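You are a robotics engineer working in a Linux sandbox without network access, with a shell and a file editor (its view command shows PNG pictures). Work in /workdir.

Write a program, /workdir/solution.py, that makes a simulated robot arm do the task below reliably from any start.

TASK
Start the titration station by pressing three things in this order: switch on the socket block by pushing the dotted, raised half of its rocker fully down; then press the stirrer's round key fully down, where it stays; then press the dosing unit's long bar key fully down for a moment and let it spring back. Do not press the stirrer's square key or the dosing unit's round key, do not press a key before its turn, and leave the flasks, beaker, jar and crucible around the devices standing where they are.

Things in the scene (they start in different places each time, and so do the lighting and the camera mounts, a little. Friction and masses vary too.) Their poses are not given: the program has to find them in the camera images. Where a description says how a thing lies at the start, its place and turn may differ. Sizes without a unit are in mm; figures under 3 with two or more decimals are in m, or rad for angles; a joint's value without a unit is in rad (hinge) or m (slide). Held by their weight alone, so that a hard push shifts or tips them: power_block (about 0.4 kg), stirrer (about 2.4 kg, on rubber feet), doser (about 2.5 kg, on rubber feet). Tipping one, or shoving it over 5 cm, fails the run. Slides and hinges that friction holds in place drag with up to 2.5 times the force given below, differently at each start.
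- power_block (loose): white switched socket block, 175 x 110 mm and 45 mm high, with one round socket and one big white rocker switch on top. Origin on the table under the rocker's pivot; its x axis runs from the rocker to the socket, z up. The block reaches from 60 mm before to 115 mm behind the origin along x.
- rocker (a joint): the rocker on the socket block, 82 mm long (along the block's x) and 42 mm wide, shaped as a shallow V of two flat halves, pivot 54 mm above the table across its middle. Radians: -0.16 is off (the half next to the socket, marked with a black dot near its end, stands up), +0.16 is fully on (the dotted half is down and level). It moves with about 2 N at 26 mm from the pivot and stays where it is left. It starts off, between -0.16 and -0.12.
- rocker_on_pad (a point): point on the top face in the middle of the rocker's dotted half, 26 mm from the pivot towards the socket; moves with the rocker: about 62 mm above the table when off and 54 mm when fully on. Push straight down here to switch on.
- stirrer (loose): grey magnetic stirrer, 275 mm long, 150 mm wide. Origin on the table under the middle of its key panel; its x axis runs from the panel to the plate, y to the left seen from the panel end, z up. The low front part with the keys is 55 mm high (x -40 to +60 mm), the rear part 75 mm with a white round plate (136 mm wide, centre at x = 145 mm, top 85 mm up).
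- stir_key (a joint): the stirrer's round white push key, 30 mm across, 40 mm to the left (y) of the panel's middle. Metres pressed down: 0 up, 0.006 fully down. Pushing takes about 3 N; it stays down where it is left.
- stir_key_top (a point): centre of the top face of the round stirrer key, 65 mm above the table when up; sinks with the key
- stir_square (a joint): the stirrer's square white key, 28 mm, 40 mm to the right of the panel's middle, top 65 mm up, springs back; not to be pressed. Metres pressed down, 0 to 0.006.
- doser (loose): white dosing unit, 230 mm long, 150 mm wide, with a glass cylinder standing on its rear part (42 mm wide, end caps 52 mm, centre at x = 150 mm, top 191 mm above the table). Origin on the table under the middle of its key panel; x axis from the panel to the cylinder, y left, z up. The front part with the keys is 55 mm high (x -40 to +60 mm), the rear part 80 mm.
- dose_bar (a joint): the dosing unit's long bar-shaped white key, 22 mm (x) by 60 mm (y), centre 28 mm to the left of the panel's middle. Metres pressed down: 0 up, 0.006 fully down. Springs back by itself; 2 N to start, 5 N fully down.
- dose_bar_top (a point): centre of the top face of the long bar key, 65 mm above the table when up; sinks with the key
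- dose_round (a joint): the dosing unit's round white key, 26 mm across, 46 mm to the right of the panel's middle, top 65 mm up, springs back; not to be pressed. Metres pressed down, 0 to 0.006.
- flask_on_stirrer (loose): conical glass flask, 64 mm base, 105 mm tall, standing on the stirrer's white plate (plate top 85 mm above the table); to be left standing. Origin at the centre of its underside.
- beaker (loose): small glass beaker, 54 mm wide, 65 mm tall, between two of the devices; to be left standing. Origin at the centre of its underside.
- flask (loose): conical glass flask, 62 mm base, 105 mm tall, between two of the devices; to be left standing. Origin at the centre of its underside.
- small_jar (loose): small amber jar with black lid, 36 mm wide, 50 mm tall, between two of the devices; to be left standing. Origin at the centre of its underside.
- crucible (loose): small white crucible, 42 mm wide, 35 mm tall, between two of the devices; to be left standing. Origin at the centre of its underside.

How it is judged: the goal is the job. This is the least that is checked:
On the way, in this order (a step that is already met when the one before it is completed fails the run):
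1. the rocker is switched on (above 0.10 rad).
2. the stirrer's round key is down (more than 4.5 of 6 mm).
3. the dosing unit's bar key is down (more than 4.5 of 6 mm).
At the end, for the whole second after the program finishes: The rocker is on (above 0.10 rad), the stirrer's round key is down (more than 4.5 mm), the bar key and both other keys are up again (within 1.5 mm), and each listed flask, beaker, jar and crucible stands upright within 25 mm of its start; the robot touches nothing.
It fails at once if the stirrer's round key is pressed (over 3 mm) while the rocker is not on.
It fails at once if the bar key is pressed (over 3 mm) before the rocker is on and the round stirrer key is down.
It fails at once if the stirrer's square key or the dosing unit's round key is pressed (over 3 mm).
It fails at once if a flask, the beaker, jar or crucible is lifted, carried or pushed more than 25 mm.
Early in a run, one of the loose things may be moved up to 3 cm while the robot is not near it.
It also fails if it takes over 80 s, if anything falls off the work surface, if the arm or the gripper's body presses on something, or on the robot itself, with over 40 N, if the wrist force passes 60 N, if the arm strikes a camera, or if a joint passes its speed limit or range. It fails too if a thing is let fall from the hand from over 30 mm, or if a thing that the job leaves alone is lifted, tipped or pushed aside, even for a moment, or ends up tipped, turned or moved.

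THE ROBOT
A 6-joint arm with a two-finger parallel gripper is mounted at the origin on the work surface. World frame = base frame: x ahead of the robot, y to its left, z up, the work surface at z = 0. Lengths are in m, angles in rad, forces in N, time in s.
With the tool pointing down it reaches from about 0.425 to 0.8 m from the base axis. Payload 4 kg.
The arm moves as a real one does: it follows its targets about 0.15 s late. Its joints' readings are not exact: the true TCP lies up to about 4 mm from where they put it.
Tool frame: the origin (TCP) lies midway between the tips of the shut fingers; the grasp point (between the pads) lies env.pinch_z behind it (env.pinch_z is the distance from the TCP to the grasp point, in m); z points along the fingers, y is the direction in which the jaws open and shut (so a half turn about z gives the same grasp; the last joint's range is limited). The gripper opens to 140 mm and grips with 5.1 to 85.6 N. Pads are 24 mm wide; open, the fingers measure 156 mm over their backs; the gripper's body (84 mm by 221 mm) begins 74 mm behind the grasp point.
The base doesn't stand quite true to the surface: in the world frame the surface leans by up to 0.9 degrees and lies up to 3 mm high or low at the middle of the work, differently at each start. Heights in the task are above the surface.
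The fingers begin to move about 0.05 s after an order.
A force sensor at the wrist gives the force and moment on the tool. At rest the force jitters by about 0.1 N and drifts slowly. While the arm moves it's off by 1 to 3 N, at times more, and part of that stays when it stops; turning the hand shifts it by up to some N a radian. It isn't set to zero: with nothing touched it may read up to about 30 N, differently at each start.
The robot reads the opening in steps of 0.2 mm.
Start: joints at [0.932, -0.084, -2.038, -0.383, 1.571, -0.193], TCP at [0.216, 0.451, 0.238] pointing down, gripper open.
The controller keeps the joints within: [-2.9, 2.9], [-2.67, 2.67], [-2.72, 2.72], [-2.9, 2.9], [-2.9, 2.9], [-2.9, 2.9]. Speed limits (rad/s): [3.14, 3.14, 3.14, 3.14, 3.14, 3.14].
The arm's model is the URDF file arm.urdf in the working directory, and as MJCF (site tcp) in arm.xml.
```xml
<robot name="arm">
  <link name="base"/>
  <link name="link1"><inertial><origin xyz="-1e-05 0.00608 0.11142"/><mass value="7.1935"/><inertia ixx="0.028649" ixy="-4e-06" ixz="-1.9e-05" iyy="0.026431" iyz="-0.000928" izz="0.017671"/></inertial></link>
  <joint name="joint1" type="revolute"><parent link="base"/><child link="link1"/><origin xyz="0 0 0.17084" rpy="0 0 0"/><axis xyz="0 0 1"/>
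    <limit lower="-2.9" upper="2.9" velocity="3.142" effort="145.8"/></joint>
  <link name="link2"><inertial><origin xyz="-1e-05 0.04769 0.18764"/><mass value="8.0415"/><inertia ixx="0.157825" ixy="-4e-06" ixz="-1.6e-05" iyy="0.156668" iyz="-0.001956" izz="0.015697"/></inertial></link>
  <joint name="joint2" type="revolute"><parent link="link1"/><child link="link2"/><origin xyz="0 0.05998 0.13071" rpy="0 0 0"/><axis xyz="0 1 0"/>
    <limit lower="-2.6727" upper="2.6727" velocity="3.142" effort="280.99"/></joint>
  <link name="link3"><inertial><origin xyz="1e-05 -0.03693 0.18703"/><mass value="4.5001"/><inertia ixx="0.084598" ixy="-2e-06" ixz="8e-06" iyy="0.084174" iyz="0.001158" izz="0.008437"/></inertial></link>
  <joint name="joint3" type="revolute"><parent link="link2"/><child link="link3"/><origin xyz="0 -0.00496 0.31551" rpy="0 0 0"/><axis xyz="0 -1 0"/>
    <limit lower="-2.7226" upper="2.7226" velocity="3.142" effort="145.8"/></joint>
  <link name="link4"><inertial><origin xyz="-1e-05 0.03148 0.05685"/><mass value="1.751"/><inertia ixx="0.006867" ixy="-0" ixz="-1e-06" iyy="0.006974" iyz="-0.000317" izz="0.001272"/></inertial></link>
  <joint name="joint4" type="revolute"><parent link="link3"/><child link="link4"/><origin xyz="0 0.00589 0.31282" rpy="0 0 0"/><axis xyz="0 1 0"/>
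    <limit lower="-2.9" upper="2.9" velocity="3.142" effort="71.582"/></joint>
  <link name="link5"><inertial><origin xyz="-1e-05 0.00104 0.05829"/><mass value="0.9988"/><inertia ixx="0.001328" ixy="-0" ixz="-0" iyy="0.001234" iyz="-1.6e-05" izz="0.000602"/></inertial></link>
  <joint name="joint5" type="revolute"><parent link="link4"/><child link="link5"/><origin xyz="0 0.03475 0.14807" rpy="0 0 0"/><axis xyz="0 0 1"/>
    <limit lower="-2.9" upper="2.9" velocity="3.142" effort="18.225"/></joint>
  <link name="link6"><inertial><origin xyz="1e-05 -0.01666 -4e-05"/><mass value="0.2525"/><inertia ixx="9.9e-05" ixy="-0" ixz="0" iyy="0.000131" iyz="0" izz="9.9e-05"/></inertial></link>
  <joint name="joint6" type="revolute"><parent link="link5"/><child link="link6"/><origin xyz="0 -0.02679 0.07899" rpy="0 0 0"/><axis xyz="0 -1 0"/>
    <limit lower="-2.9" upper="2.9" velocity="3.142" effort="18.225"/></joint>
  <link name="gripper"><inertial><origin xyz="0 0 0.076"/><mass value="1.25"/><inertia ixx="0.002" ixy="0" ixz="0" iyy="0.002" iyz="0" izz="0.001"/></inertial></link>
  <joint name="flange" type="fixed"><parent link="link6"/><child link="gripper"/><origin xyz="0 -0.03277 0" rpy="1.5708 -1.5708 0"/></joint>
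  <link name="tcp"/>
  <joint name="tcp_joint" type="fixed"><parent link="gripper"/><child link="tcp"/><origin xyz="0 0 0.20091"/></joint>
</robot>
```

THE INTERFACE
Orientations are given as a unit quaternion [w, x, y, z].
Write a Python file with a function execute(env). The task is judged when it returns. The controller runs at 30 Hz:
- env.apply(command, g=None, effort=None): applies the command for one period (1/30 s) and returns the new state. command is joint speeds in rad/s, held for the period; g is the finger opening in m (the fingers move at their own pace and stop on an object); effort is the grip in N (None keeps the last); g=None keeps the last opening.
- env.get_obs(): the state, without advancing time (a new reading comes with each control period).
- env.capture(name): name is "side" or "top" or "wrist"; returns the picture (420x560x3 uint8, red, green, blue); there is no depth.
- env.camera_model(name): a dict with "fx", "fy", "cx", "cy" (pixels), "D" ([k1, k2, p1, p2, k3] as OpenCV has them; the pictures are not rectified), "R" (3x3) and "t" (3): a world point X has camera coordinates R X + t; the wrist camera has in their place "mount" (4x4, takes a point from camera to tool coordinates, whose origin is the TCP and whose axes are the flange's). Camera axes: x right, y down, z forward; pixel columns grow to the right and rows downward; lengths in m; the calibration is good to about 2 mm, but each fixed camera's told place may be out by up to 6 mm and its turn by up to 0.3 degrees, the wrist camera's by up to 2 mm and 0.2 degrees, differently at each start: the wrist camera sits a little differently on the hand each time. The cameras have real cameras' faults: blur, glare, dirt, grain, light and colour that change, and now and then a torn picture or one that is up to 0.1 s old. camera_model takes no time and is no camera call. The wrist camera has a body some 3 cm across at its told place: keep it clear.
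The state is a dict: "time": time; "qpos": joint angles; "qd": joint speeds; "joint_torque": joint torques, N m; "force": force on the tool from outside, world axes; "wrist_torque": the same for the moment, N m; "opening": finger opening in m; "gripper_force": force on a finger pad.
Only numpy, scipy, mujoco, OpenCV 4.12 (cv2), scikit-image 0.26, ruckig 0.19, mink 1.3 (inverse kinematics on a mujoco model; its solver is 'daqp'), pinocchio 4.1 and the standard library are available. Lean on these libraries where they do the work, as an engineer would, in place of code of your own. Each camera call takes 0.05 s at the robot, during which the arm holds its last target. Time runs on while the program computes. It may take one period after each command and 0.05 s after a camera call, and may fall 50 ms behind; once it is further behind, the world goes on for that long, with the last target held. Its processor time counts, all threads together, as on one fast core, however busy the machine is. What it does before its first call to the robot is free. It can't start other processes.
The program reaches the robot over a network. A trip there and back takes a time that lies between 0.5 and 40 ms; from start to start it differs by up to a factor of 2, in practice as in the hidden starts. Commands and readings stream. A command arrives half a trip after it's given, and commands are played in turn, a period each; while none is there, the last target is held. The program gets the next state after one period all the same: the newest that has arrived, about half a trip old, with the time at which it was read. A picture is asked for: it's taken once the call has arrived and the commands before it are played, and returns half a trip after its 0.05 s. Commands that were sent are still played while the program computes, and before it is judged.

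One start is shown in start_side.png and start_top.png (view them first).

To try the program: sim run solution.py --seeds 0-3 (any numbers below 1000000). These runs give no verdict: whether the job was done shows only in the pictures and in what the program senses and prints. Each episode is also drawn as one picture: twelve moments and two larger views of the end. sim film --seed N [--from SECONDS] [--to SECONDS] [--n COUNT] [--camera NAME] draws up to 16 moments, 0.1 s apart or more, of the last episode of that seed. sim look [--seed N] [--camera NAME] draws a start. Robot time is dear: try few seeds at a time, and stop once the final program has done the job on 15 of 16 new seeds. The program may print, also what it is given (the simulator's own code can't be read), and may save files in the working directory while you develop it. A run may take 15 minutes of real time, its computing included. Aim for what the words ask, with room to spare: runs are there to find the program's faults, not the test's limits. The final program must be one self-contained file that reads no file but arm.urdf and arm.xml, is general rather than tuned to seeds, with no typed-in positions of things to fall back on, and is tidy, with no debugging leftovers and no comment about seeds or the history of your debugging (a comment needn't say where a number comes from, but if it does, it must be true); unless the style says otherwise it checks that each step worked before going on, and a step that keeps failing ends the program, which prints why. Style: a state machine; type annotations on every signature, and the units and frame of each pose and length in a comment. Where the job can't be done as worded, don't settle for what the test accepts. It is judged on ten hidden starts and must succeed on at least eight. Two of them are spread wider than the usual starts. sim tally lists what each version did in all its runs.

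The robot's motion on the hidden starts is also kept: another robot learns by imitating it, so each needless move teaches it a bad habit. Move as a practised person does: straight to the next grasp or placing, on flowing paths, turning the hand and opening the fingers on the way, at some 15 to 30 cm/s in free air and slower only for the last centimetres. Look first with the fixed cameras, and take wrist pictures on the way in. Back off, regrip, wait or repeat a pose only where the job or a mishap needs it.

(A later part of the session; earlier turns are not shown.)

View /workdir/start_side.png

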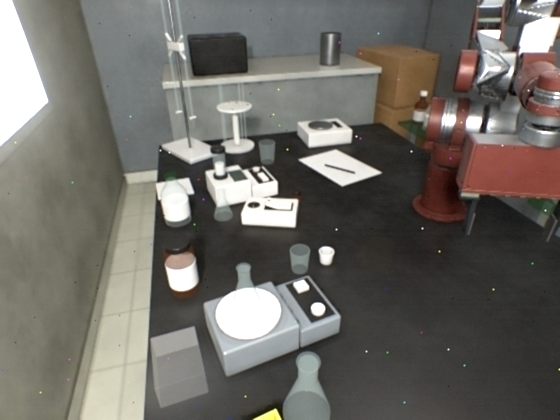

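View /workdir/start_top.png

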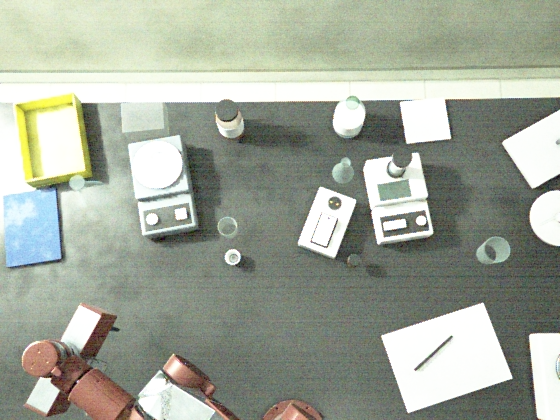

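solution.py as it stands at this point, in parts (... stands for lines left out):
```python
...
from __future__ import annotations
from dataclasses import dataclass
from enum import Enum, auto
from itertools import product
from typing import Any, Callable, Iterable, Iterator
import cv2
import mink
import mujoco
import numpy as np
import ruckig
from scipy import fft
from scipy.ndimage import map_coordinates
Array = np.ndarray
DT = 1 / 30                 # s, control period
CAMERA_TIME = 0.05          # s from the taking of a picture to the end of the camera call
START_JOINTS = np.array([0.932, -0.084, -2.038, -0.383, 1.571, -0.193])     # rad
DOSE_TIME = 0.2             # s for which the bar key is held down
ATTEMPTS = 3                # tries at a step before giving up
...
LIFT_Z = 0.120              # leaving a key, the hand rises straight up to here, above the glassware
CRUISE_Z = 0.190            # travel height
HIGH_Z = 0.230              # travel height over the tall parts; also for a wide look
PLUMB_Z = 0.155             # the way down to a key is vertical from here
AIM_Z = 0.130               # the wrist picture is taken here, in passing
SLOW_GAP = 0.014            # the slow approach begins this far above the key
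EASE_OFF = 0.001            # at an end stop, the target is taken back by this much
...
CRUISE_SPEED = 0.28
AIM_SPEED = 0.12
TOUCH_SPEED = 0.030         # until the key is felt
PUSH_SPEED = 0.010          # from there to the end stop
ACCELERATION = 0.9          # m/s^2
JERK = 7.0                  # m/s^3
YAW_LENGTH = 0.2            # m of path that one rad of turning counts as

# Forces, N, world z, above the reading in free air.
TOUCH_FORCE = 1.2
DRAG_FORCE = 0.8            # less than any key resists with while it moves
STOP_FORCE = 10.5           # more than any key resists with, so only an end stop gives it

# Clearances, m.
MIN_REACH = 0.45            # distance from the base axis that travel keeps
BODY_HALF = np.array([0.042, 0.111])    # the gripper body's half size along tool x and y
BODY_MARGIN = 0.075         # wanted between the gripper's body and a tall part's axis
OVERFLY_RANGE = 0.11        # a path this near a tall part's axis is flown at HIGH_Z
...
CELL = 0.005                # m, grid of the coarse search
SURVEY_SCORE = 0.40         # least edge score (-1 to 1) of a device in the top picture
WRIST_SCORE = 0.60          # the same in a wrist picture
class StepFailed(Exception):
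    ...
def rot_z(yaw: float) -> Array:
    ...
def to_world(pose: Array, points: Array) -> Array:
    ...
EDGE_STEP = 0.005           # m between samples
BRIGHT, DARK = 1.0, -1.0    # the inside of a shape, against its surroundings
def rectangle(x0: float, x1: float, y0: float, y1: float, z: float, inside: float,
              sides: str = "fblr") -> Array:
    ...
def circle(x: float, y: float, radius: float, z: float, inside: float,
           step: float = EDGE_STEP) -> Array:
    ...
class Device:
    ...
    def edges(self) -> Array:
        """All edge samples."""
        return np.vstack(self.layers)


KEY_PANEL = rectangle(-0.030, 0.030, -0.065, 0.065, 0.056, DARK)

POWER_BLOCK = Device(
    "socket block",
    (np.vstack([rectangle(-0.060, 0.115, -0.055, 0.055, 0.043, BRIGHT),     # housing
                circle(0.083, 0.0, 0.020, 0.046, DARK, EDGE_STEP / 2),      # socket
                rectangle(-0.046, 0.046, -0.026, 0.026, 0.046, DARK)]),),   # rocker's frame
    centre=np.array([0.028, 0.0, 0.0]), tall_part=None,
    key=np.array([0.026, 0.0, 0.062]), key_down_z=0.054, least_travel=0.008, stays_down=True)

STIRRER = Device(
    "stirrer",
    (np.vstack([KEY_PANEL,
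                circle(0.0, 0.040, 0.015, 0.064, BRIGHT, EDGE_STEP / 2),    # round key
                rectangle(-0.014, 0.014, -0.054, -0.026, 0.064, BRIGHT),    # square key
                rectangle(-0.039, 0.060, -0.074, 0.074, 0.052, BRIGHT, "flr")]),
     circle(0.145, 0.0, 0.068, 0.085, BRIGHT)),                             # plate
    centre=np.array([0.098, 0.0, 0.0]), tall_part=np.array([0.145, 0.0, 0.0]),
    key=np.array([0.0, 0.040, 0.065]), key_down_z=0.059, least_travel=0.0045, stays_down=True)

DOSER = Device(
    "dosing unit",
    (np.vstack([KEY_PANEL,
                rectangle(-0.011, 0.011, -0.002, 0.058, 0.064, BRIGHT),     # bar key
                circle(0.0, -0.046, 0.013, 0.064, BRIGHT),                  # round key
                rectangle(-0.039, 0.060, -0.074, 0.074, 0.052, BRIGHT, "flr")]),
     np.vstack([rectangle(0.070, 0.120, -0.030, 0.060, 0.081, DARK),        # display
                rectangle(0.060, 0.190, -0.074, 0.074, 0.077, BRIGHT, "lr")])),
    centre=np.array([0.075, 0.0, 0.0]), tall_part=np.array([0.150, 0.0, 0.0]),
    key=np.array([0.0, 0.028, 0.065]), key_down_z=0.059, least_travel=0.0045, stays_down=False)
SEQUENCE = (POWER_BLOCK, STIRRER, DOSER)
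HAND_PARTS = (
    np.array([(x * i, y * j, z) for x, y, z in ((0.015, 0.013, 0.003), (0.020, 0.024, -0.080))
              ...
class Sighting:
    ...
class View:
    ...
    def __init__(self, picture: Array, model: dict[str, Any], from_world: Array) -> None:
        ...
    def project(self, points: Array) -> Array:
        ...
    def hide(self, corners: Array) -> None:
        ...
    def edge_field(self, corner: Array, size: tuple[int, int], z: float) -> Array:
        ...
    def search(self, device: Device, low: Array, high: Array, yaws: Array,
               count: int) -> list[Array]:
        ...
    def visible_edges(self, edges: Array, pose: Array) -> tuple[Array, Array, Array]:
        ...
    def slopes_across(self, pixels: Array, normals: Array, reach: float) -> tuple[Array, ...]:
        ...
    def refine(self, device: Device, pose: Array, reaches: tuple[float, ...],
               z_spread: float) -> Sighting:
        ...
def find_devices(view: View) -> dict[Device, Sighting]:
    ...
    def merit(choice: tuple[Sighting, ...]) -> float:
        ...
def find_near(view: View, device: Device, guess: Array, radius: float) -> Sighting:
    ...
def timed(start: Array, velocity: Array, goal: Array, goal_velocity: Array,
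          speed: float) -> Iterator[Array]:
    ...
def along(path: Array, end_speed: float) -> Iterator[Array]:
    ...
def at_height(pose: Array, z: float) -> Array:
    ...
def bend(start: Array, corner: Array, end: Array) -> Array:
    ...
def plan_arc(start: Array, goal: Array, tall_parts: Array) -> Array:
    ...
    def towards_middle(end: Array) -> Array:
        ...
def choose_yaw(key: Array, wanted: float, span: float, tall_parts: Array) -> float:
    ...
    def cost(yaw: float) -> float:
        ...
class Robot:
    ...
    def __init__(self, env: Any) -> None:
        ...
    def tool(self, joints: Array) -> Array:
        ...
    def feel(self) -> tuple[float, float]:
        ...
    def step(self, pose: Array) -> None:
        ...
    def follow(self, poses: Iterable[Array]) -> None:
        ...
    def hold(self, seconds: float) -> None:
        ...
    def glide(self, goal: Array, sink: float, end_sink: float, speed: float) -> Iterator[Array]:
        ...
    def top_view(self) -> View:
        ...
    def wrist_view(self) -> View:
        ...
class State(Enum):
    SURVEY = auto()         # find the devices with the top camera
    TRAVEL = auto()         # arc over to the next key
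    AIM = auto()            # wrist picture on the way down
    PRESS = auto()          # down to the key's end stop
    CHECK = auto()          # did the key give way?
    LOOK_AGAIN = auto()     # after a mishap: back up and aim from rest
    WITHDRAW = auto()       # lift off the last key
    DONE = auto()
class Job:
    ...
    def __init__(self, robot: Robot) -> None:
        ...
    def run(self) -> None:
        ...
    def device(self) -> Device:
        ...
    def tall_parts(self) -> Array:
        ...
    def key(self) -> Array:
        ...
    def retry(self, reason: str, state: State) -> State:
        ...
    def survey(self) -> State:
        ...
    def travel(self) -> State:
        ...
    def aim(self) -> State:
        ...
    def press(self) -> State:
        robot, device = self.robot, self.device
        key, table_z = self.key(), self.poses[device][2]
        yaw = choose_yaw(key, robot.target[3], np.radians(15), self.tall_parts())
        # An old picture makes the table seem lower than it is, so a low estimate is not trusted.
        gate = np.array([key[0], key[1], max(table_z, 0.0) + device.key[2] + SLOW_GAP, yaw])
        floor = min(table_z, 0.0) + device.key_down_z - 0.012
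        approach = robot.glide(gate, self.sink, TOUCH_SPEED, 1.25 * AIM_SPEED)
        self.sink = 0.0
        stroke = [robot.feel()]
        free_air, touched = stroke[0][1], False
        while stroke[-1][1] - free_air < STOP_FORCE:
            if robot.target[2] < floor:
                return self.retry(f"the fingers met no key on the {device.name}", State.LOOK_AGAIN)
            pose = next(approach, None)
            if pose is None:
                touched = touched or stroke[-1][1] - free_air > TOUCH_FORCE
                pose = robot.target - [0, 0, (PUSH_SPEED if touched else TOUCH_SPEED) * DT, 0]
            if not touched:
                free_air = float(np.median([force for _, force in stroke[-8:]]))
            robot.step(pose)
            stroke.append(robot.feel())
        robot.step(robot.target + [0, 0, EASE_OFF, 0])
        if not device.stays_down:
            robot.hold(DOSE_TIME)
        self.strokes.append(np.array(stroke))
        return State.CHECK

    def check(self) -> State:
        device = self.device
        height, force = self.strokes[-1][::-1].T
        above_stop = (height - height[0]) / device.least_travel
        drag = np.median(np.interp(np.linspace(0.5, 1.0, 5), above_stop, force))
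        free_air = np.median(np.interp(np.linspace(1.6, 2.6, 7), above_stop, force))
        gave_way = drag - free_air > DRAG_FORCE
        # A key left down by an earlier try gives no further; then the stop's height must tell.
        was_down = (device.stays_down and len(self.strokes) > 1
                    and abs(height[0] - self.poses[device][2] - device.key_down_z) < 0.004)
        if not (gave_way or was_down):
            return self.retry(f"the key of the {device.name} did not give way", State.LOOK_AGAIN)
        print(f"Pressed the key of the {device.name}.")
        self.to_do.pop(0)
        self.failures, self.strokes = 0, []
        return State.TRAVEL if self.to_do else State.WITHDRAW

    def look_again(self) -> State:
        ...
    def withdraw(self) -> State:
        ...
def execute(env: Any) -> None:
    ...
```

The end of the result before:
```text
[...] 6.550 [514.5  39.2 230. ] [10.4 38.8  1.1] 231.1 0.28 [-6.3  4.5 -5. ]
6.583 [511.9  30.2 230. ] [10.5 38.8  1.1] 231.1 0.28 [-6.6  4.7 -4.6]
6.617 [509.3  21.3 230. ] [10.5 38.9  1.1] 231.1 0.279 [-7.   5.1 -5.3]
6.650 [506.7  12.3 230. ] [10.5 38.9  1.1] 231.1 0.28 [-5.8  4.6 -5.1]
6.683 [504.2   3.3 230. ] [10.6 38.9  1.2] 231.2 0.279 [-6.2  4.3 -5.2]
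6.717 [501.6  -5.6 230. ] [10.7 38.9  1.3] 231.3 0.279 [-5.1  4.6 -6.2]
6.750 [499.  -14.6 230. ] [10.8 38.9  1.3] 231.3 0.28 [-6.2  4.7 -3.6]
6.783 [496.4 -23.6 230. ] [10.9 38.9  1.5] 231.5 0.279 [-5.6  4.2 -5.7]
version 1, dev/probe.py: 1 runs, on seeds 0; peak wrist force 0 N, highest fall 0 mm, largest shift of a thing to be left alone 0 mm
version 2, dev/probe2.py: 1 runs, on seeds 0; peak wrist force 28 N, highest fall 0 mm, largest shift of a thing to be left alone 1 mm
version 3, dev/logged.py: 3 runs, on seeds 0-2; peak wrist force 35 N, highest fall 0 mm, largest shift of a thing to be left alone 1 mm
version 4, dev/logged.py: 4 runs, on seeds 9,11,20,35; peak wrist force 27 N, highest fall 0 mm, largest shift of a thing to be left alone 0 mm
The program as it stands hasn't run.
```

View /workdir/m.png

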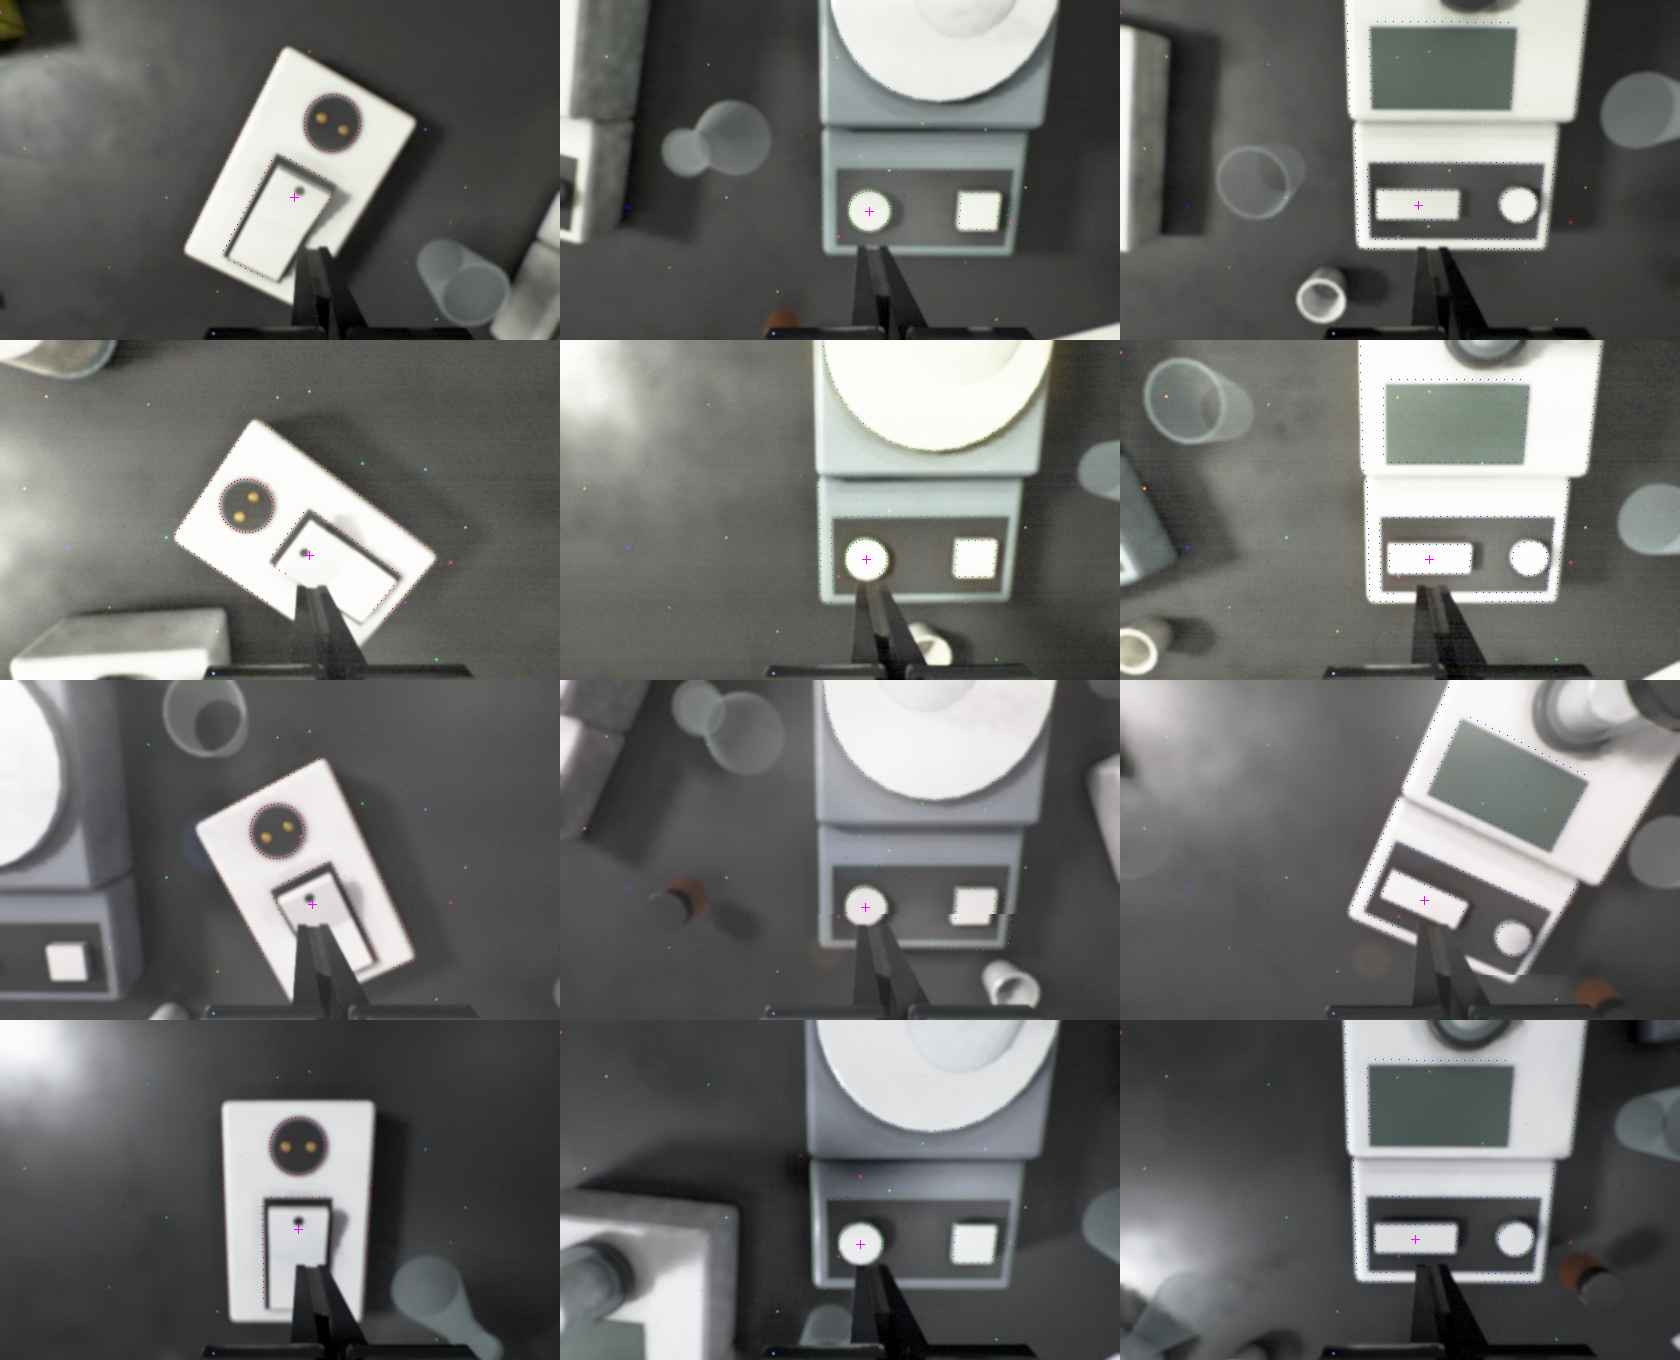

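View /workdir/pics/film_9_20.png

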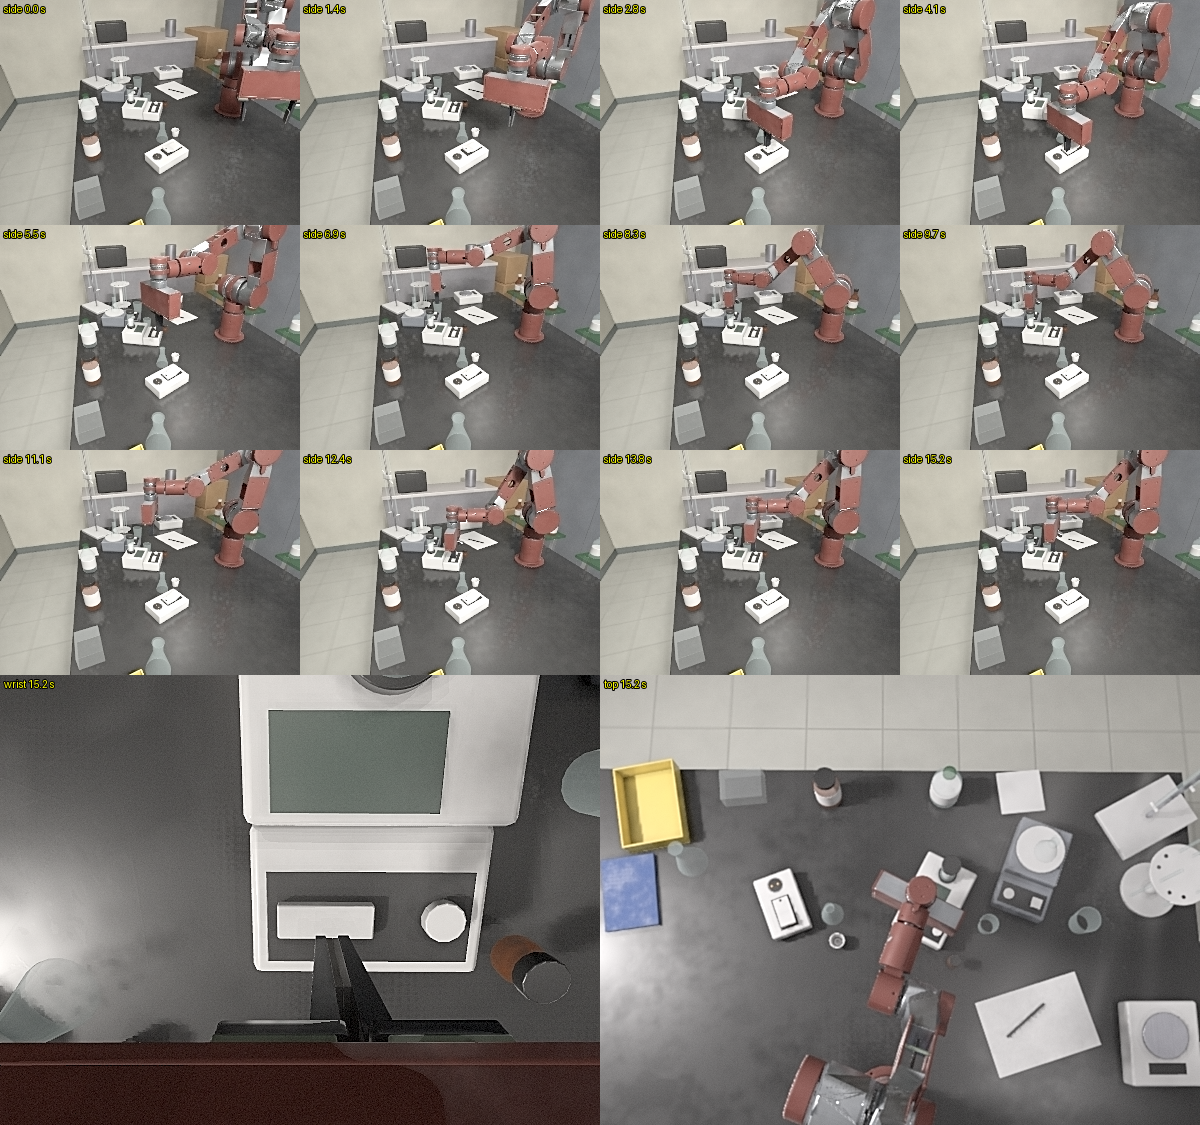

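```bash
cd /workdir; python - <<'E'
s=open('solution.py').read()
def rep(a,b):
    global s
    assert a in s,a
    s=s.replace(a,b)
rep("rectangle(0.070, 0.120, -0.030, 0.060","rectangle(0.070, 0.118, -0.030, 0.060")
rep("DRAG_FORCE = 0.8","DRAG_FORCE = 0.7")
rep('''        robot.step(robot.target + [0, 0, EASE_OFF, 0])
''','''        robot.step(robot.target + [0, 0, EASE_OFF, 0])
        if robot.target[2] > gate[2]:
            return self.retry(f"something is in the way over the {device.name}", State.LOOK_AGAIN)
''')
rep('''        print(f"Pressed the key of the {device.name}.")
''','''        how = f"it gave way at {drag - free_air:.1f} N" if gave_way else "it was already down"
        print(f"Pressed the key of the {device.name} to its end stop: {how}.")
''')
open('solution.py','w').write(s)
E
cat > dev/fault.py <<'E'

_n={d:0 for d in SEQUENCE};_fn2=find_near;_fd2=find_devices;_ck2=Job.check
def find_devices(v):
    F=_fd2(v);F[POWER_BLOCK].pose[:2]+=[.025,.02];F[DOSER].pose[:2]+=[-.02,-.022];return F
def find_near(v,d,g,r):
    s=_fn2(v,d,g,r);_n[d]+=1
    if _n[d]==1 and d is STIRRER: s.pose=s.pose.copy();s.pose[:3]=to_world(s.pose,np.array([0,-.034,0]))
    if _n[d]==1 and d is DOSER: s.score=0
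    return s
def _c2(s):
    if s.device is POWER_BLOCK and len(s.strokes)==1: return s.retry('injected',State.LOOK_AGAIN)
    return _ck2(s)
Job.check=_c2
E
cat solution.py dev/tail.py dev/fault.py > dev/faulty.py; sim run dev/faulty.py --seeds 3,64; cat solution.py; awk 'length>100' solution.py
```

```text
seed 3: ran (24.41 s, 0.15 s of it while the program computed)
  peaks (forces smoothed over 0.04 s; joint_speed as a share of its limit): {'wrist_N': 34.67, 'joint_speed': 0.36}
  printed:
      survey [0.99, 0.99, 0.99]
      socket block score 0.94 corr mm/mrad [-23.1 -16.5   1.4  -3.2]
    Trying again: injected.
      socket block score 0.99 corr mm/mrad [-1.8 -0.5 -1.5  9.3]
      t 8.5 drag -0.4 travel 0.9 stop-pred -2.2 xyerr [ 2.9 -0.3]
    Pressed the key of the socket block to its end stop: it was already down.
      stirrer score 0.99 corr mm/mrad [-0.6  0.6 -8.9  1. ]
      t 12.0 drag -0.3 travel 0.8 stop-pred 2.3 xyerr [ 0.4 -0.1]
    Trying again: the key of the stirrer did not give way.
      stirrer score 0.99 corr mm/mrad [ 7.7 33.   6.9  2.9]
      t 15.4 drag 3.4 travel 6.5 stop-pred -0.3 xyerr [ 0.6 -0.1]
    Pressed the key of the stirrer to its end stop: it gave way at 3.4 N.
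      dosing unit score 0.93 corr mm/mrad [21.4 24.8 -0.7  1.3]
    Trying again: the wrist camera shows no dosing unit.
      dosing unit score 0.97 corr mm/mrad [21.5 24.8 -0.4 -1.1]
      t 22.2 drag 3.2 travel 6.4 stop-pred 1.2 xyerr [0.3 0.4]
    Pressed the key of the dosing unit to its end stop: it gave way at 3.2 N.
seed 64: ran (25.0 s, 0.24 s of it while the program computed)
  peaks (forces smoothed over 0.04 s; joint_speed as a share of its limit): {'wrist_N': 34.5, 'joint_speed': 0.38}
  printed:
      survey [0.95, 0.99, 0.98]
      socket block score 0.95 corr mm/mrad [-29.6 -27.4  -2.1  -2.6]
    Trying again: injected.
      socket block score 1.00 corr mm/mrad [-3.5  0.9  4.1  7.8]
      t 10.1 drag 0.2 travel 0.3 stop-pred -0.3 xyerr [ 1.4 -1.1]
    Pressed the key of the socket block to its end stop: it was already down.
      stirrer score 0.99 corr mm/mrad [-3.9 -6.2 -0.1  3.8]
      t 13.4 drag 0.1 travel 1.2 stop-pred -3.7 xyerr [ 1.1 -0.2]
    Trying again: the key of the stirrer did not give way.
      stirrer score 0.99 corr mm/mrad [ 1.1 32.8 -0.1  0.3]
      t 16.7 drag 2.9 travel 7.1 stop-pred 0.3 xyerr [0.4 0.1]
    Pressed the key of the stirrer to its end stop: it gave way at 2.9 N.
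      dosing unit score 0.96 corr mm/mrad [17.5 16.8 -5.6 11.2]
    Trying again: the wrist camera shows no dosing unit.
      dosing unit score 0.99 corr mm/mrad [17.8 17.1 -5.1 10.1]
      t 22.8 drag 3.2 travel 6.9 stop-pred 3.3 xyerr [0.6 0.8]
    Pressed the key of the dosing unit to its end stop: it gave way at 3.2 N.
seed 3 drawn, picture: /workdir/pics/film_11_3.png
seed 64 drawn, picture: /workdir/pics/film_11_64.png
2 run
"""Start the titration station: rocker on, stirrer key down, a tap on the dosing bar.

The top camera finds the three devices by matching edge models of them. The shut fingers then
travel to each key on one arc, the wrist camera corrects the aim on the way down, and the key is
pressed under force control. A press counts when the key gave way and then met its end stop.

Units are m, rad, N and s. Frames:
  world   the robot's base: x ahead, y left, z up
  device  origin on the table under the rocker's pivot or the middle of the key panel, x towards
          the device's rear, y left, z up
  tool    origin at the TCP, z along the fingers, the wrist camera on the +x side
A "pose" is [x, y, z, yaw] in the world frame. For a device it places the device frame; for the
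hand it places the TCP, fingers pointing down, with yaw the heading of the tool's x axis.
"""
from __future__ import annotations

from dataclasses import dataclass
from enum import Enum, auto
from itertools import product
from typing import Any, Callable, Iterable, Iterator

import cv2
import mink
import mujoco
import numpy as np
import ruckig
from scipy import fft
from scipy.ndimage import map_coordinates

Array = np.ndarray

DT = 1 / 30                 # s, control period
CAMERA_TIME = 0.05          # s from the taking of a picture to the end of the camera call
START_JOINTS = np.array([0.932, -0.084, -2.038, -0.383, 1.571, -0.193])     # rad
DOSE_TIME = 0.2             # s for which the bar key is held down
ATTEMPTS = 3                # tries at a step before giving up

# Heights of the TCP, m, world z.
LIFT_Z = 0.120              # leaving a key, the hand rises straight up to here, above the glassware
CRUISE_Z = 0.190            # travel height
HIGH_Z = 0.230              # travel height over the tall parts; also for a wide look
PLUMB_Z = 0.155             # the way down to a key is vertical from here
AIM_Z = 0.130               # the wrist picture is taken here, in passing
SLOW_GAP = 0.014            # the slow approach begins this far above the key
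EASE_OFF = 0.001            # at an end stop, the target is taken back by this much

# Speeds of the TCP, m/s, and the limits of its path.
CRUISE_SPEED = 0.28
AIM_SPEED = 0.12
TOUCH_SPEED = 0.030         # until the key is felt
PUSH_SPEED = 0.010          # from there to the end stop
ACCELERATION = 0.9          # m/s^2
JERK = 7.0                  # m/s^3
YAW_LENGTH = 0.2            # m of path that one rad of turning counts as

# Forces, N, world z, above the reading in free air.
TOUCH_FORCE = 1.2
DRAG_FORCE = 0.7            # less than any key resists with while it moves
STOP_FORCE = 10.5           # more than any key resists with, so only an end stop gives it

# Clearances, m.
MIN_REACH = 0.45            # distance from the base axis that travel keeps
BODY_HALF = np.array([0.042, 0.111])    # the gripper body's half size along tool x and y
BODY_MARGIN = 0.075         # wanted between the gripper's body and a tall part's axis
OVERFLY_RANGE = 0.11        # a path this near a tall part's axis is flown at HIGH_Z

# Vision.
CELL = 0.005                # m, grid of the coarse search
SURVEY_SCORE = 0.40         # least edge score (-1 to 1) of a device in the top picture
WRIST_SCORE = 0.60          # the same in a wrist picture


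class StepFailed(Exception):
    """A step of the job could not be done."""


# ---------------------------------------------------------------------------------------------
# Device models

def rot_z(yaw: float) -> Array:
    """3x3 rotation by yaw (rad) about z."""
    c, s = np.cos(yaw), np.sin(yaw)
    return np.array([[c, -s, 0.0], [s, c, 0.0], [0.0, 0.0, 1.0]])


def to_world(pose: Array, points: Array) -> Array:
    """Points (m, device frame) of a device at pose, in the world frame."""
    return points @ rot_z(pose[3]).T + pose[:3]


# An edge sample is a row [x, y, z, nx, ny, nz]: a point (m, device frame) on the border between
# a dark and a bright area, and the unit normal towards the bright one.
EDGE_STEP = 0.005           # m between samples
BRIGHT, DARK = 1.0, -1.0    # the inside of a shape, against its surroundings


def rectangle(x0: float, x1: float, y0: float, y1: float, z: float, inside: float,
              sides: str = "fblr") -> Array:
    """Edge samples on the front, back, left and right of a level rectangle (m, device frame)."""
    xs = np.arange(x0 + EDGE_STEP, x1 - EDGE_STEP / 2, EDGE_STEP)
    ys = np.arange(y0 + EDGE_STEP, y1 - EDGE_STEP / 2, EDGE_STEP)
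    edges = {"f": [(x0, y, z, inside, 0, 0) for y in ys],
             "b": [(x1, y, z, -inside, 0, 0) for y in ys],
             "l": [(x, y1, z, 0, -inside, 0) for x in xs],
             "r": [(x, y0, z, 0, inside, 0) for x in xs]}
    return np.array([row for side in sides for row in edges[side]])


def circle(x: float, y: float, radius: float, z: float, inside: float,
           step: float = EDGE_STEP) -> Array:
    """Edge samples on a level circle (m, device frame)."""
    angle = np.linspace(0, 2 * np.pi, int(2 * np.pi * radius / step), endpoint=False)
    outward = np.column_stack([np.cos(angle), np.sin(angle), np.zeros_like(angle)])
    return np.hstack([[x, y, z] + radius * outward, -inside * outward])


@dataclass(frozen=True, eq=False)
class Device:
    """What a device looks like and how its key is pressed. Lengths in m, device frame."""
    name: str
    layers: tuple[Array, ...]   # edge samples, grouped by similar height
    centre: Array               # middle of the housing
    tall_part: Array | None     # foot of the axis of a part that reaches about 0.19 high
    key: Array                  # the point to press, with the key up
    key_down_z: float           # height of that point with the key fully down
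    least_travel: float         # how far the fingers must feel the key give way
    stays_down: bool            # otherwise it springs back

    @property
    def edges(self) -> Array:
        """All edge samples."""
        return np.vstack(self.layers)


KEY_PANEL = rectangle(-0.030, 0.030, -0.065, 0.065, 0.056, DARK)

POWER_BLOCK = Device(
    "socket block",
    (np.vstack([rectangle(-0.060, 0.115, -0.055, 0.055, 0.043, BRIGHT),     # housing
                circle(0.083, 0.0, 0.020, 0.046, DARK, EDGE_STEP / 2),      # socket
                rectangle(-0.046, 0.046, -0.026, 0.026, 0.046, DARK)]),),   # rocker's frame
    centre=np.array([0.028, 0.0, 0.0]), tall_part=None,
    key=np.array([0.026, 0.0, 0.062]), key_down_z=0.054, least_travel=0.008, stays_down=True)

STIRRER = Device(
    "stirrer",
    (np.vstack([KEY_PANEL,
                circle(0.0, 0.040, 0.015, 0.064, BRIGHT, EDGE_STEP / 2),    # round key
                rectangle(-0.014, 0.014, -0.054, -0.026, 0.064, BRIGHT),    # square key
                rectangle(-0.039, 0.060, -0.074, 0.074, 0.052, BRIGHT, "flr")]),
     circle(0.145, 0.0, 0.068, 0.085, BRIGHT)),                             # plate
    centre=np.array([0.098, 0.0, 0.0]), tall_part=np.array([0.145, 0.0, 0.0]),
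    key=np.array([0.0, 0.040, 0.065]), key_down_z=0.059, least_travel=0.0045, stays_down=True)

DOSER = Device(
    "dosing unit",
    (np.vstack([KEY_PANEL,
                rectangle(-0.011, 0.011, -0.002, 0.058, 0.064, BRIGHT),     # bar key
                circle(0.0, -0.046, 0.013, 0.064, BRIGHT),                  # round key
                rectangle(-0.039, 0.060, -0.074, 0.074, 0.052, BRIGHT, "flr")]),
     np.vstack([rectangle(0.070, 0.118, -0.030, 0.060, 0.081, DARK),        # display
                rectangle(0.060, 0.190, -0.074, 0.074, 0.077, BRIGHT, "lr")])),
    centre=np.array([0.075, 0.0, 0.0]), tall_part=np.array([0.150, 0.0, 0.0]),
    key=np.array([0.0, 0.028, 0.065]), key_down_z=0.059, least_travel=0.0045, stays_down=False)

SEQUENCE = (POWER_BLOCK, STIRRER, DOSER)


# ---------------------------------------------------------------------------------------------
# Vision

# Convex parts of the hand that hide the scene from the wrist camera (m, tool frame): the shut
# fingers, and the body with the finger rails.
HAND_PARTS = (
    np.array([(x * i, y * j, z) for x, y, z in ((0.015, 0.013, 0.003), (0.020, 0.024, -0.080))
              for i, j in product((-1, 1), repeat=2)]),
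    np.array([(x, y, -0.080) for x, y in product((-0.018, 0.018), (-0.111, 0.111))]))


@dataclass
class Sighting:
    """A device found in a picture."""
    pose: Array     # of the device, world frame
    score: float    # how well the model's edges lie on the picture's, -1 to 1


class View:
    """A picture and the camera that took it."""

    def __init__(self, picture: Array, model: dict[str, Any], from_world: Array) -> None:
        """from_world (4x4, m) takes points from the world frame to the camera's."""
        self.grey = cv2.cvtColor(picture.astype(np.float32), cv2.COLOR_RGB2GRAY)
        self.matrix = np.array([[model["fx"], 0, model["cx"]],
                                [0, model["fy"], model["cy"]], [0, 0, 1.0]])
        self.distortion = np.asarray(model["D"], float)
        self.from_world = from_world
        self.usable = np.zeros(self.grey.shape, np.uint8)
        self.usable[4:-4, 4:-4] = 1
        smooth = cv2.GaussianBlur(self.grey, (0, 0), 0.8)
        self.gradient = [cv2.Sobel(smooth, cv2.CV_32F, dx, 1 - dx, scale=1 / 8) for dx in (1, 0)]
        self.grain = 1.0 + 2.5 * float(np.median(np.hypot(*(g[::4, ::4] for g in self.gradient))))

    def project(self, points: Array) -> Array:
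        """Pixels (column, row) of points (m, world frame)."""
        local = points @ self.from_world[:3, :3].T + self.from_world[:3, 3]
        x, y = local[:, 0] / local[:, 2], local[:, 1] / local[:, 2]
        k1, k2, p1, p2, k3 = self.distortion
        r2 = x * x + y * y
        gain = 1 + r2 * (k1 + r2 * (k2 + r2 * k3)) + 2 * (p1 * y + p2 * x)
        bent = np.column_stack([x * gain + p2 * r2, y * gain + p1 * r2])
        return bent * self.matrix.diagonal()[:2] + self.matrix[:2, 2]

    def hide(self, corners: Array) -> None:
        """Ignore what lies behind a convex body with these corners (m, world frame)."""
        outline = cv2.convexHull(self.project(corners).round().astype(np.int32))
        cv2.fillConvexPoly(self.usable, outline, 0)

    def edge_field(self, corner: Array, size: tuple[int, int], z: float) -> Array:
        """Brightness slopes x + iy, saturating at length 1, on a grid in the world plane at z.

        The grid starts at corner (m, world x and y); columns step by CELL in x, rows in y.
        """
        plane = self.from_world[:3] @ np.array([[CELL, 0, corner[0]], [0, CELL, corner[1]],
                                                [0, 0, z], [0, 0, 1]])
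        maps = cv2.initUndistortRectifyMap(self.matrix, self.distortion, np.linalg.inv(plane),
                                           np.eye(3), size, cv2.CV_32FC1)
        cell_pixels = CELL * self.matrix[0, 0] / (plane @ [size[0] / 2, size[1] / 2, 1])[2]
        smooth = cv2.GaussianBlur(self.grey, (0, 0), 0.45 * cell_pixels)
        flat = cv2.remap(smooth, *maps, cv2.INTER_LINEAR, borderMode=cv2.BORDER_REPLICATE)
        gx, gy = (cv2.Sobel(flat, cv2.CV_32F, dx, 1 - dx, scale=1 / 8) for dx in (1, 0))
        length = np.sqrt(gx * gx + gy * gy + (1.5 * self.grain) ** 2)
        return (gx + 1j * gy) * (cv2.remap(self.usable, *maps, cv2.INTER_NEAREST) / length)

    def search(self, device: Device, low: Array, high: Array, yaws: Array,
               count: int) -> list[Array]:
        """The best few rough poses with the origin between low and high (m, world x and y)."""
        turns = np.exp(1j * yaws)[:, None]
        offsets = turns * (device.edges[:, :2] @ [1, 1j])
        least = np.array([offsets.real.min(), offsets.imag.min()])
        stencil = np.ceil([np.ptp(offsets.real) / CELL, np.ptp(offsets.imag) / CELL]).astype(int) + 1
        places = np.ceil((high - low) / CELL).astype(int) + 1
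        size = tuple(fft.next_fast_len(int(n)) for n in places + stencil)
        spectrum = 0
        for layer in device.layers:
            field = self.edge_field(low + least, size, float(layer[:, 2].mean()))
            cells = np.round((turns * (layer[:, :2] @ [1, 1j]) - least @ [1, 1j]) / CELL)
            templates = np.zeros((len(yaws), stencil[1], stencil[0]), np.complex64)
            np.add.at(templates, (np.arange(len(yaws))[:, None], cells.imag.astype(int),
                                  cells.real.astype(int)), turns * (layer[:, 3:5] @ [1, 1j]))
< truncated lines 293-370 >
...=1)[0]
    return view.refine(device, rough, (8.0, 6.0, 3.0, 2.0), z_spread=0.01)


# ---------------------------------------------------------------------------------------------
# Motion

def timed(start: Array, velocity: Array, goal: Array, goal_velocity: Array,
          speed: float) -> Iterator[Array]:
    """Positions (m), one a period, of a jerk-limited move between two moving states (m, m/s)."""
    n = len(start)
    request, trajectory = ruckig.InputParameter(n), ruckig.Trajectory(n)
    request.current_position, request.current_velocity = list(start), list(velocity)
    request.target_position, request.target_velocity = list(goal), list(goal_velocity)
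    request.max_velocity = [speed] * n
    request.max_acceleration = [ACCELERATION] * n
    request.max_jerk = [JERK] * n
    ruckig.Ruckig(n).calculate(request, trajectory)
    for t in np.arange(DT, trajectory.duration + DT, DT):
        yield np.array(trajectory.at_time(t)[0])


def along(path: Array, end_speed: float) -> Iterator[Array]:
    """Hand poses, one a period, along a dense path of poses, from rest to end_speed (m/s)."""
    steps = np.linalg.norm(np.diff(path, axis=0) * [1, 1, 1, YAW_LENGTH], axis=1)
    length = np.append(0.0, np.cumsum(steps))
    for (s,) in timed(np.zeros(1), np.zeros(1), length[-1:], np.array([end_speed]), CRUISE_SPEED):
        yield np.array([np.interp(s, length, column) for column in path.T])


def at_height(pose: Array, z: float) -> Array:
    """The pose moved vertically to world height z (m)."""
    return np.array([pose[0], pose[1], z, pose[3]])


def bend(start: Array, corner: Array, end: Array) -> Array:
    """Poses on the quadratic Bezier curve from start to end that rounds off corner."""
    t = np.linspace(0, 1, 40)[:, None]
    return (1 - t) ** 2 * start + 2 * t * (1 - t) * corner + t ** 2 * end


def plan_arc(start: Array, goal: Array, tall_parts: Array) -> Array:
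    """A path of hand poses up from start, across, and straight down to goal.

    It bows outwards where a straight line would pass too near the base, and runs higher where it
    passes one of the tall_parts (m, world x and y).
    """
    middle = (start + goal) / 2
    reach = min(MIN_REACH, np.hypot(*start[:2]), np.hypot(*goal[:2])) - 0.005
    while np.hypot(*bend(start, middle, goal)[:, :2].T).min() < reach:
        middle[:2] *= 1.02
    gap = np.linalg.norm(bend(start, middle, goal)[:, None, :2] - tall_parts, axis=2).min()
    z = HIGH_Z if gap < OVERFLY_RANGE else CRUISE_Z

    def towards_middle(end: Array) -> Array:
        share = min(0.9, 0.07 / np.linalg.norm((middle - end)[:2]))
        return at_height(end + share * (middle - end), z)

    if start[2] < LIFT_Z:
        up = bend(at_height(start, LIFT_Z), at_height(start, z), towards_middle(start))
    else:
        up = start[None]
    down = bend(towards_middle(goal), at_height(goal, z), at_height(goal, PLUMB_Z))
    return np.vstack([start, up, bend(up[-1], at_height(middle, z), down[0]), down, goal])


def choose_yaw(key: Array, wanted: float, span: float, tall_parts: Array) -> float:
    """The hand's yaw (rad), within span of wanted, for pressing at key (m, world frame).

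    It is turned away from wanted only to keep the gripper's long body clear of the tall_parts
    (m, world x and y).
    """
    def cost(yaw: float) -> float:
        beyond = np.abs((tall_parts - key[:2]) @ rot_z(yaw)[:2, :2]) - BODY_HALF
        gap = np.linalg.norm(np.maximum(beyond, 0.0), axis=1).min()
        return abs(yaw - wanted) + 50.0 * max(0.0, BODY_MARGIN - gap)

    return float(min(wanted + np.linspace(-span, span, 61), key=cost))


class Robot:
    """The arm, steered by hand poses, and its cameras."""

    def __init__(self, env: Any) -> None:
        self.env = env
        model = mujoco.MjModel.from_xml_path("arm.xml")
        self.sensed = mink.Configuration(model)
        self.commanded = mink.Configuration(model)
        self.task = mink.FrameTask("tcp", "site", position_cost=1.0, orientation_cost=0.3)
        joint_speeds = {model.joint(i).name: 2.2 for i in range(model.njnt)}    # rad/s
        self.limits = [mink.ConfigurationLimit(model), mink.VelocityLimit(model, joint_speeds)]
        self.state = env.get_obs()
        # Speeds add to the controller's own target, which the resting arm sits slightly off.
        at_start = np.abs(self.state["qpos"] - START_JOINTS).max() < 0.02
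        joints = START_JOINTS if at_start else self.state["qpos"]
        self.commanded.update(joints)
        tool = self.tool(joints)
        self.target = np.append(tool[:3, 3], np.arctan2(tool[1, 0], tool[0, 0]))    # hand pose

    def tool(self, joints: Array) -> Array:
        """4x4 (m) that takes points from the tool frame to the world's at these joints (rad)."""
        self.sensed.update(joints)
        return self.sensed.get_transform_frame_to_world("tcp", "site").as_matrix()

    def feel(self) -> tuple[float, float]:
        """The TCP's world z (m) and the upward force on the tool (N), as last read."""
        return self.tool(self.state["qpos"])[2, 3], self.state["force"][2]

    def step(self, pose: Array) -> None:
        """Command the hand, with the fingers shut, to pose for one period."""
        pointing_down = mink.SO3.from_z_radians(pose[3]) @ mink.SO3.from_x_radians(np.pi)
        self.task.set_target(mink.SE3.from_rotation_and_translation(pointing_down, pose[:3]))
        speeds = mink.solve_ik(self.commanded, [self.task], DT, "daqp", 1e-8, limits=self.limits)
        self.commanded.integrate_inplace(speeds, DT)
        self.state = self.env.apply(speeds, g=0.0, effort=20.0)
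        self.target = pose

    def follow(self, poses: Iterable[Array]) -> None:
        """Command the hand poses in turn."""
        for pose in poses:
            self.step(pose)

    def hold(self, seconds: float) -> None:
        """Keep the last hand pose."""
        self.follow([self.target] * round(seconds / DT))

    def glide(self, goal: Array, sink: float, end_sink: float, speed: float) -> Iterator[Array]:
        """Hand poses from here, sinking at sink (m/s), to the pose goal, sinking at end_sink."""
        scale, down = np.array([1, 1, 1, YAW_LENGTH]), np.array([0.0, 0.0, -1.0, 0.0])
        for point in timed(self.target * scale, sink * down, goal * scale, end_sink * down, speed):
            yield point / scale

    def top_view(self) -> View:
        """The median of three top pictures, which drops a torn one and some grain."""
        model = self.env.camera_model("top")
        picture = np.sort([self.env.capture("top") for _ in range(3)], axis=0)[1]
        from_world = np.eye(4)
        from_world[:3, :3], from_world[:3, 3] = model["R"], model["t"]
        return View(picture, model, from_world)

    def wrist_view(self) -> View:
        """A wrist picture, with the hand masked out."""
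        model = self.env.camera_model("wrist")
        before = self.state
        picture = self.env.capture("wrist")
        self.state = self.env.get_obs()
        back = CAMERA_TIME / max(self.state["time"] - before["time"], CAMERA_TIME)
        tool = self.tool(back * before["qpos"] + (1 - back) * self.state["qpos"])
        view = View(picture, model, np.linalg.inv(tool @ model["mount"]))
        for corners in HAND_PARTS:
            view.hide(corners @ tool[:3, :3].T + tool[:3, 3])
        return view


# ---------------------------------------------------------------------------------------------
# The job

class State(Enum):
    SURVEY = auto()         # find the devices with the top camera
    TRAVEL = auto()         # arc over to the next key
    AIM = auto()            # wrist picture on the way down
    PRESS = auto()          # down to the key's end stop
    CHECK = auto()          # did the key give way?
    LOOK_AGAIN = auto()     # after a mishap: back up and aim from rest
    WITHDRAW = auto()       # lift off the last key
    DONE = auto()


class Job:
    """The state machine. Each state's method does its work and returns the next state."""

    def __init__(self, robot: Robot) -> None:
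        self.robot = robot
        self.poses: dict[Device, Array] = {}        # latest estimates, world frame
        self.to_do = list(SEQUENCE)
        self.failures = 0                           # at the present step
        self.sink = 0.0                             # m/s at which the hand is on its way down
        self.strokes: list[Array] = []              # presses of this key, rows as Robot.feel's

    def run(self) -> None:
        """Step through the states; raises StepFailed when a step keeps failing."""
        handlers: dict[State, Callable[[], State]] = {
            State.SURVEY: self.survey, State.TRAVEL: self.travel, State.AIM: self.aim,
            State.PRESS: self.press, State.CHECK: self.check,
            State.LOOK_AGAIN: self.look_again, State.WITHDRAW: self.withdraw}
        state = State.SURVEY
        while state is not State.DONE:
            state = handlers[state]()

    @property
    def device(self) -> Device:
        """The device whose turn it is."""
        return self.to_do[0]

    def tall_parts(self) -> Array:
        """Where the stirrer's flask and the dosing cylinder stand (m, world x and y)."""
        return np.array([to_world(pose, device.tall_part)[:2]
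                         for device, pose in self.poses.items() if device.tall_part is not None])

    def key(self) -> Array:
        """The point to press next (m, world frame)."""
        return to_world(self.poses[self.device], self.device.key)

    def retry(self, reason: str, state: State) -> State:
        """Count a failure and go on with state, unless it is one too many."""
        self.failures += 1
        if self.failures >= ATTEMPTS:
            raise StepFailed(reason)
        print(f"Trying again: {reason}.")
        return state

    def survey(self) -> State:
        sightings = find_devices(self.robot.top_view())
        missing = [device.name for device, s in sightings.items() if s.score < SURVEY_SCORE]
        if missing:
            return self.retry(f"the top camera shows no {' or '.join(missing)}", State.SURVEY)
        self.poses = {device: s.pose for device, s in sightings.items()}
        self.failures = 0
        return State.TRAVEL

    def travel(self) -> State:
        key, tall_parts = self.key(), self.tall_parts()
        # Face along the device, but keep the gripper's long body roughly across the arm, so
        # that it does not swing out among the things at the back of the bench.
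        outward, leeway = np.arctan2(key[1], key[0]), np.radians(30)
        wanted = np.clip(self.poses[self.device][3], outward - leeway, outward + leeway)
        yaw = choose_yaw(key, wanted, np.radians(75), tall_parts)
        path = plan_arc(self.robot.target, np.array([key[0], key[1], AIM_Z, yaw]), tall_parts)
        self.robot.follow(along(path, AIM_SPEED))
        self.sink = AIM_SPEED
        return State.AIM

    def aim(self) -> State:
        radius = 0.09 if self.failures else 0.05    # m; covers a device moved since the survey
        sighting = find_near(self.robot.wrist_view(), self.device, self.poses[self.device], radius)
        if sighting.score < WRIST_SCORE:
            return self.retry(f"the wrist camera shows no {self.device.name}", State.LOOK_AGAIN)
        self.poses[self.device] = sighting.pose
        return State.PRESS

    def press(self) -> State:
        robot, device = self.robot, self.device
        key, table_z = self.key(), self.poses[device][2]
        yaw = choose_yaw(key, robot.target[3], np.radians(15), self.tall_parts())
        # An old picture makes the table seem lower than it is, so a low estimate is not trusted.
        gate = np.array([key[0], key[1], max(table_z, 0.0) + device.key[2] + SLOW_GAP, yaw])
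        floor = min(table_z, 0.0) + device.key_down_z - 0.012
        approach = robot.glide(gate, self.sink, TOUCH_SPEED, 1.25 * AIM_SPEED)
        self.sink = 0.0
        stroke = [robot.feel()]
        free_air, touched = stroke[0][1], False
        while stroke[-1][1] - free_air < STOP_FORCE:
            if robot.target[2] < floor:
                return self.retry(f"the fingers met no key on the {device.name}", State.LOOK_AGAIN)
            pose = next(approach, None)
            if pose is None:
                touched = touched or stroke[-1][1] - free_air > TOUCH_FORCE
                pose = robot.target - [0, 0, (PUSH_SPEED if touched else TOUCH_SPEED) * DT, 0]
            if not touched:
                free_air = float(np.median([force for _, force in stroke[-8:]]))
            robot.step(pose)
            stroke.append(robot.feel())
        robot.step(robot.target + [0, 0, EASE_OFF, 0])
        if robot.target[2] > gate[2]:
            return self.retry(f"something is in the way over the {device.name}", State.LOOK_AGAIN)
        if not device.stays_down:
            robot.hold(DOSE_TIME)
        self.strokes.append(np.array(stroke))
        return State.CHECK

    def check(self) -> State:
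        device = self.device
        height, force = self.strokes[-1][::-1].T
        above_stop = (height - height[0]) / device.least_travel
        drag = np.median(np.interp(np.linspace(0.5, 1.0, 5), above_stop, force))
        free_air = np.median(np.interp(np.linspace(1.6, 2.6, 7), above_stop, force))
        gave_way = drag - free_air > DRAG_FORCE
        # A key left down by an earlier try gives no further; then the stop's height must tell.
        was_down = (device.stays_down and len(self.strokes) > 1
                    and abs(height[0] - self.poses[device][2] - device.key_down_z) < 0.004)
        if not (gave_way or was_down):
            return self.retry(f"the key of the {device.name} did not give way", State.LOOK_AGAIN)
        how = f"it gave way at {drag - free_air:.1f} N" if gave_way else "it was already down"
        print(f"Pressed the key of the {device.name} to its end stop: {how}.")
        self.to_do.pop(0)
        self.failures, self.strokes = 0, []
        return State.TRAVEL if self.to_do else State.WITHDRAW

    def look_again(self) -> State:
        robot = self.robot
        z = CRUISE_Z if self.failures == 1 else HIGH_Z
        robot.follow(robot.glide(at_height(robot.target, z), self.sink, 0.0, CRUISE_SPEED))
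        robot.hold(0.3)
        self.sink = 0.0
        return State.AIM

    def withdraw(self) -> State:
        robot = self.robot
        z = max(robot.target[2], LIFT_Z)
        robot.follow(robot.glide(at_height(robot.target, z), self.sink, 0.0, CRUISE_SPEED))
        robot.hold(0.2)
        return State.DONE


def execute(env: Any) -> None:
    """Do the job, or lift the hand clear and print why it could not be done."""
    job = Job(Robot(env))
    try:
        job.run()
    except StepFailed as reason:
        print(f"Giving up: {reason}.")
        job.withdraw()
        stencil = np.ceil([np.ptp(offsets.real) / CELL, np.ptp(offsets.imag) / CELL]).astype(int) + 1
```

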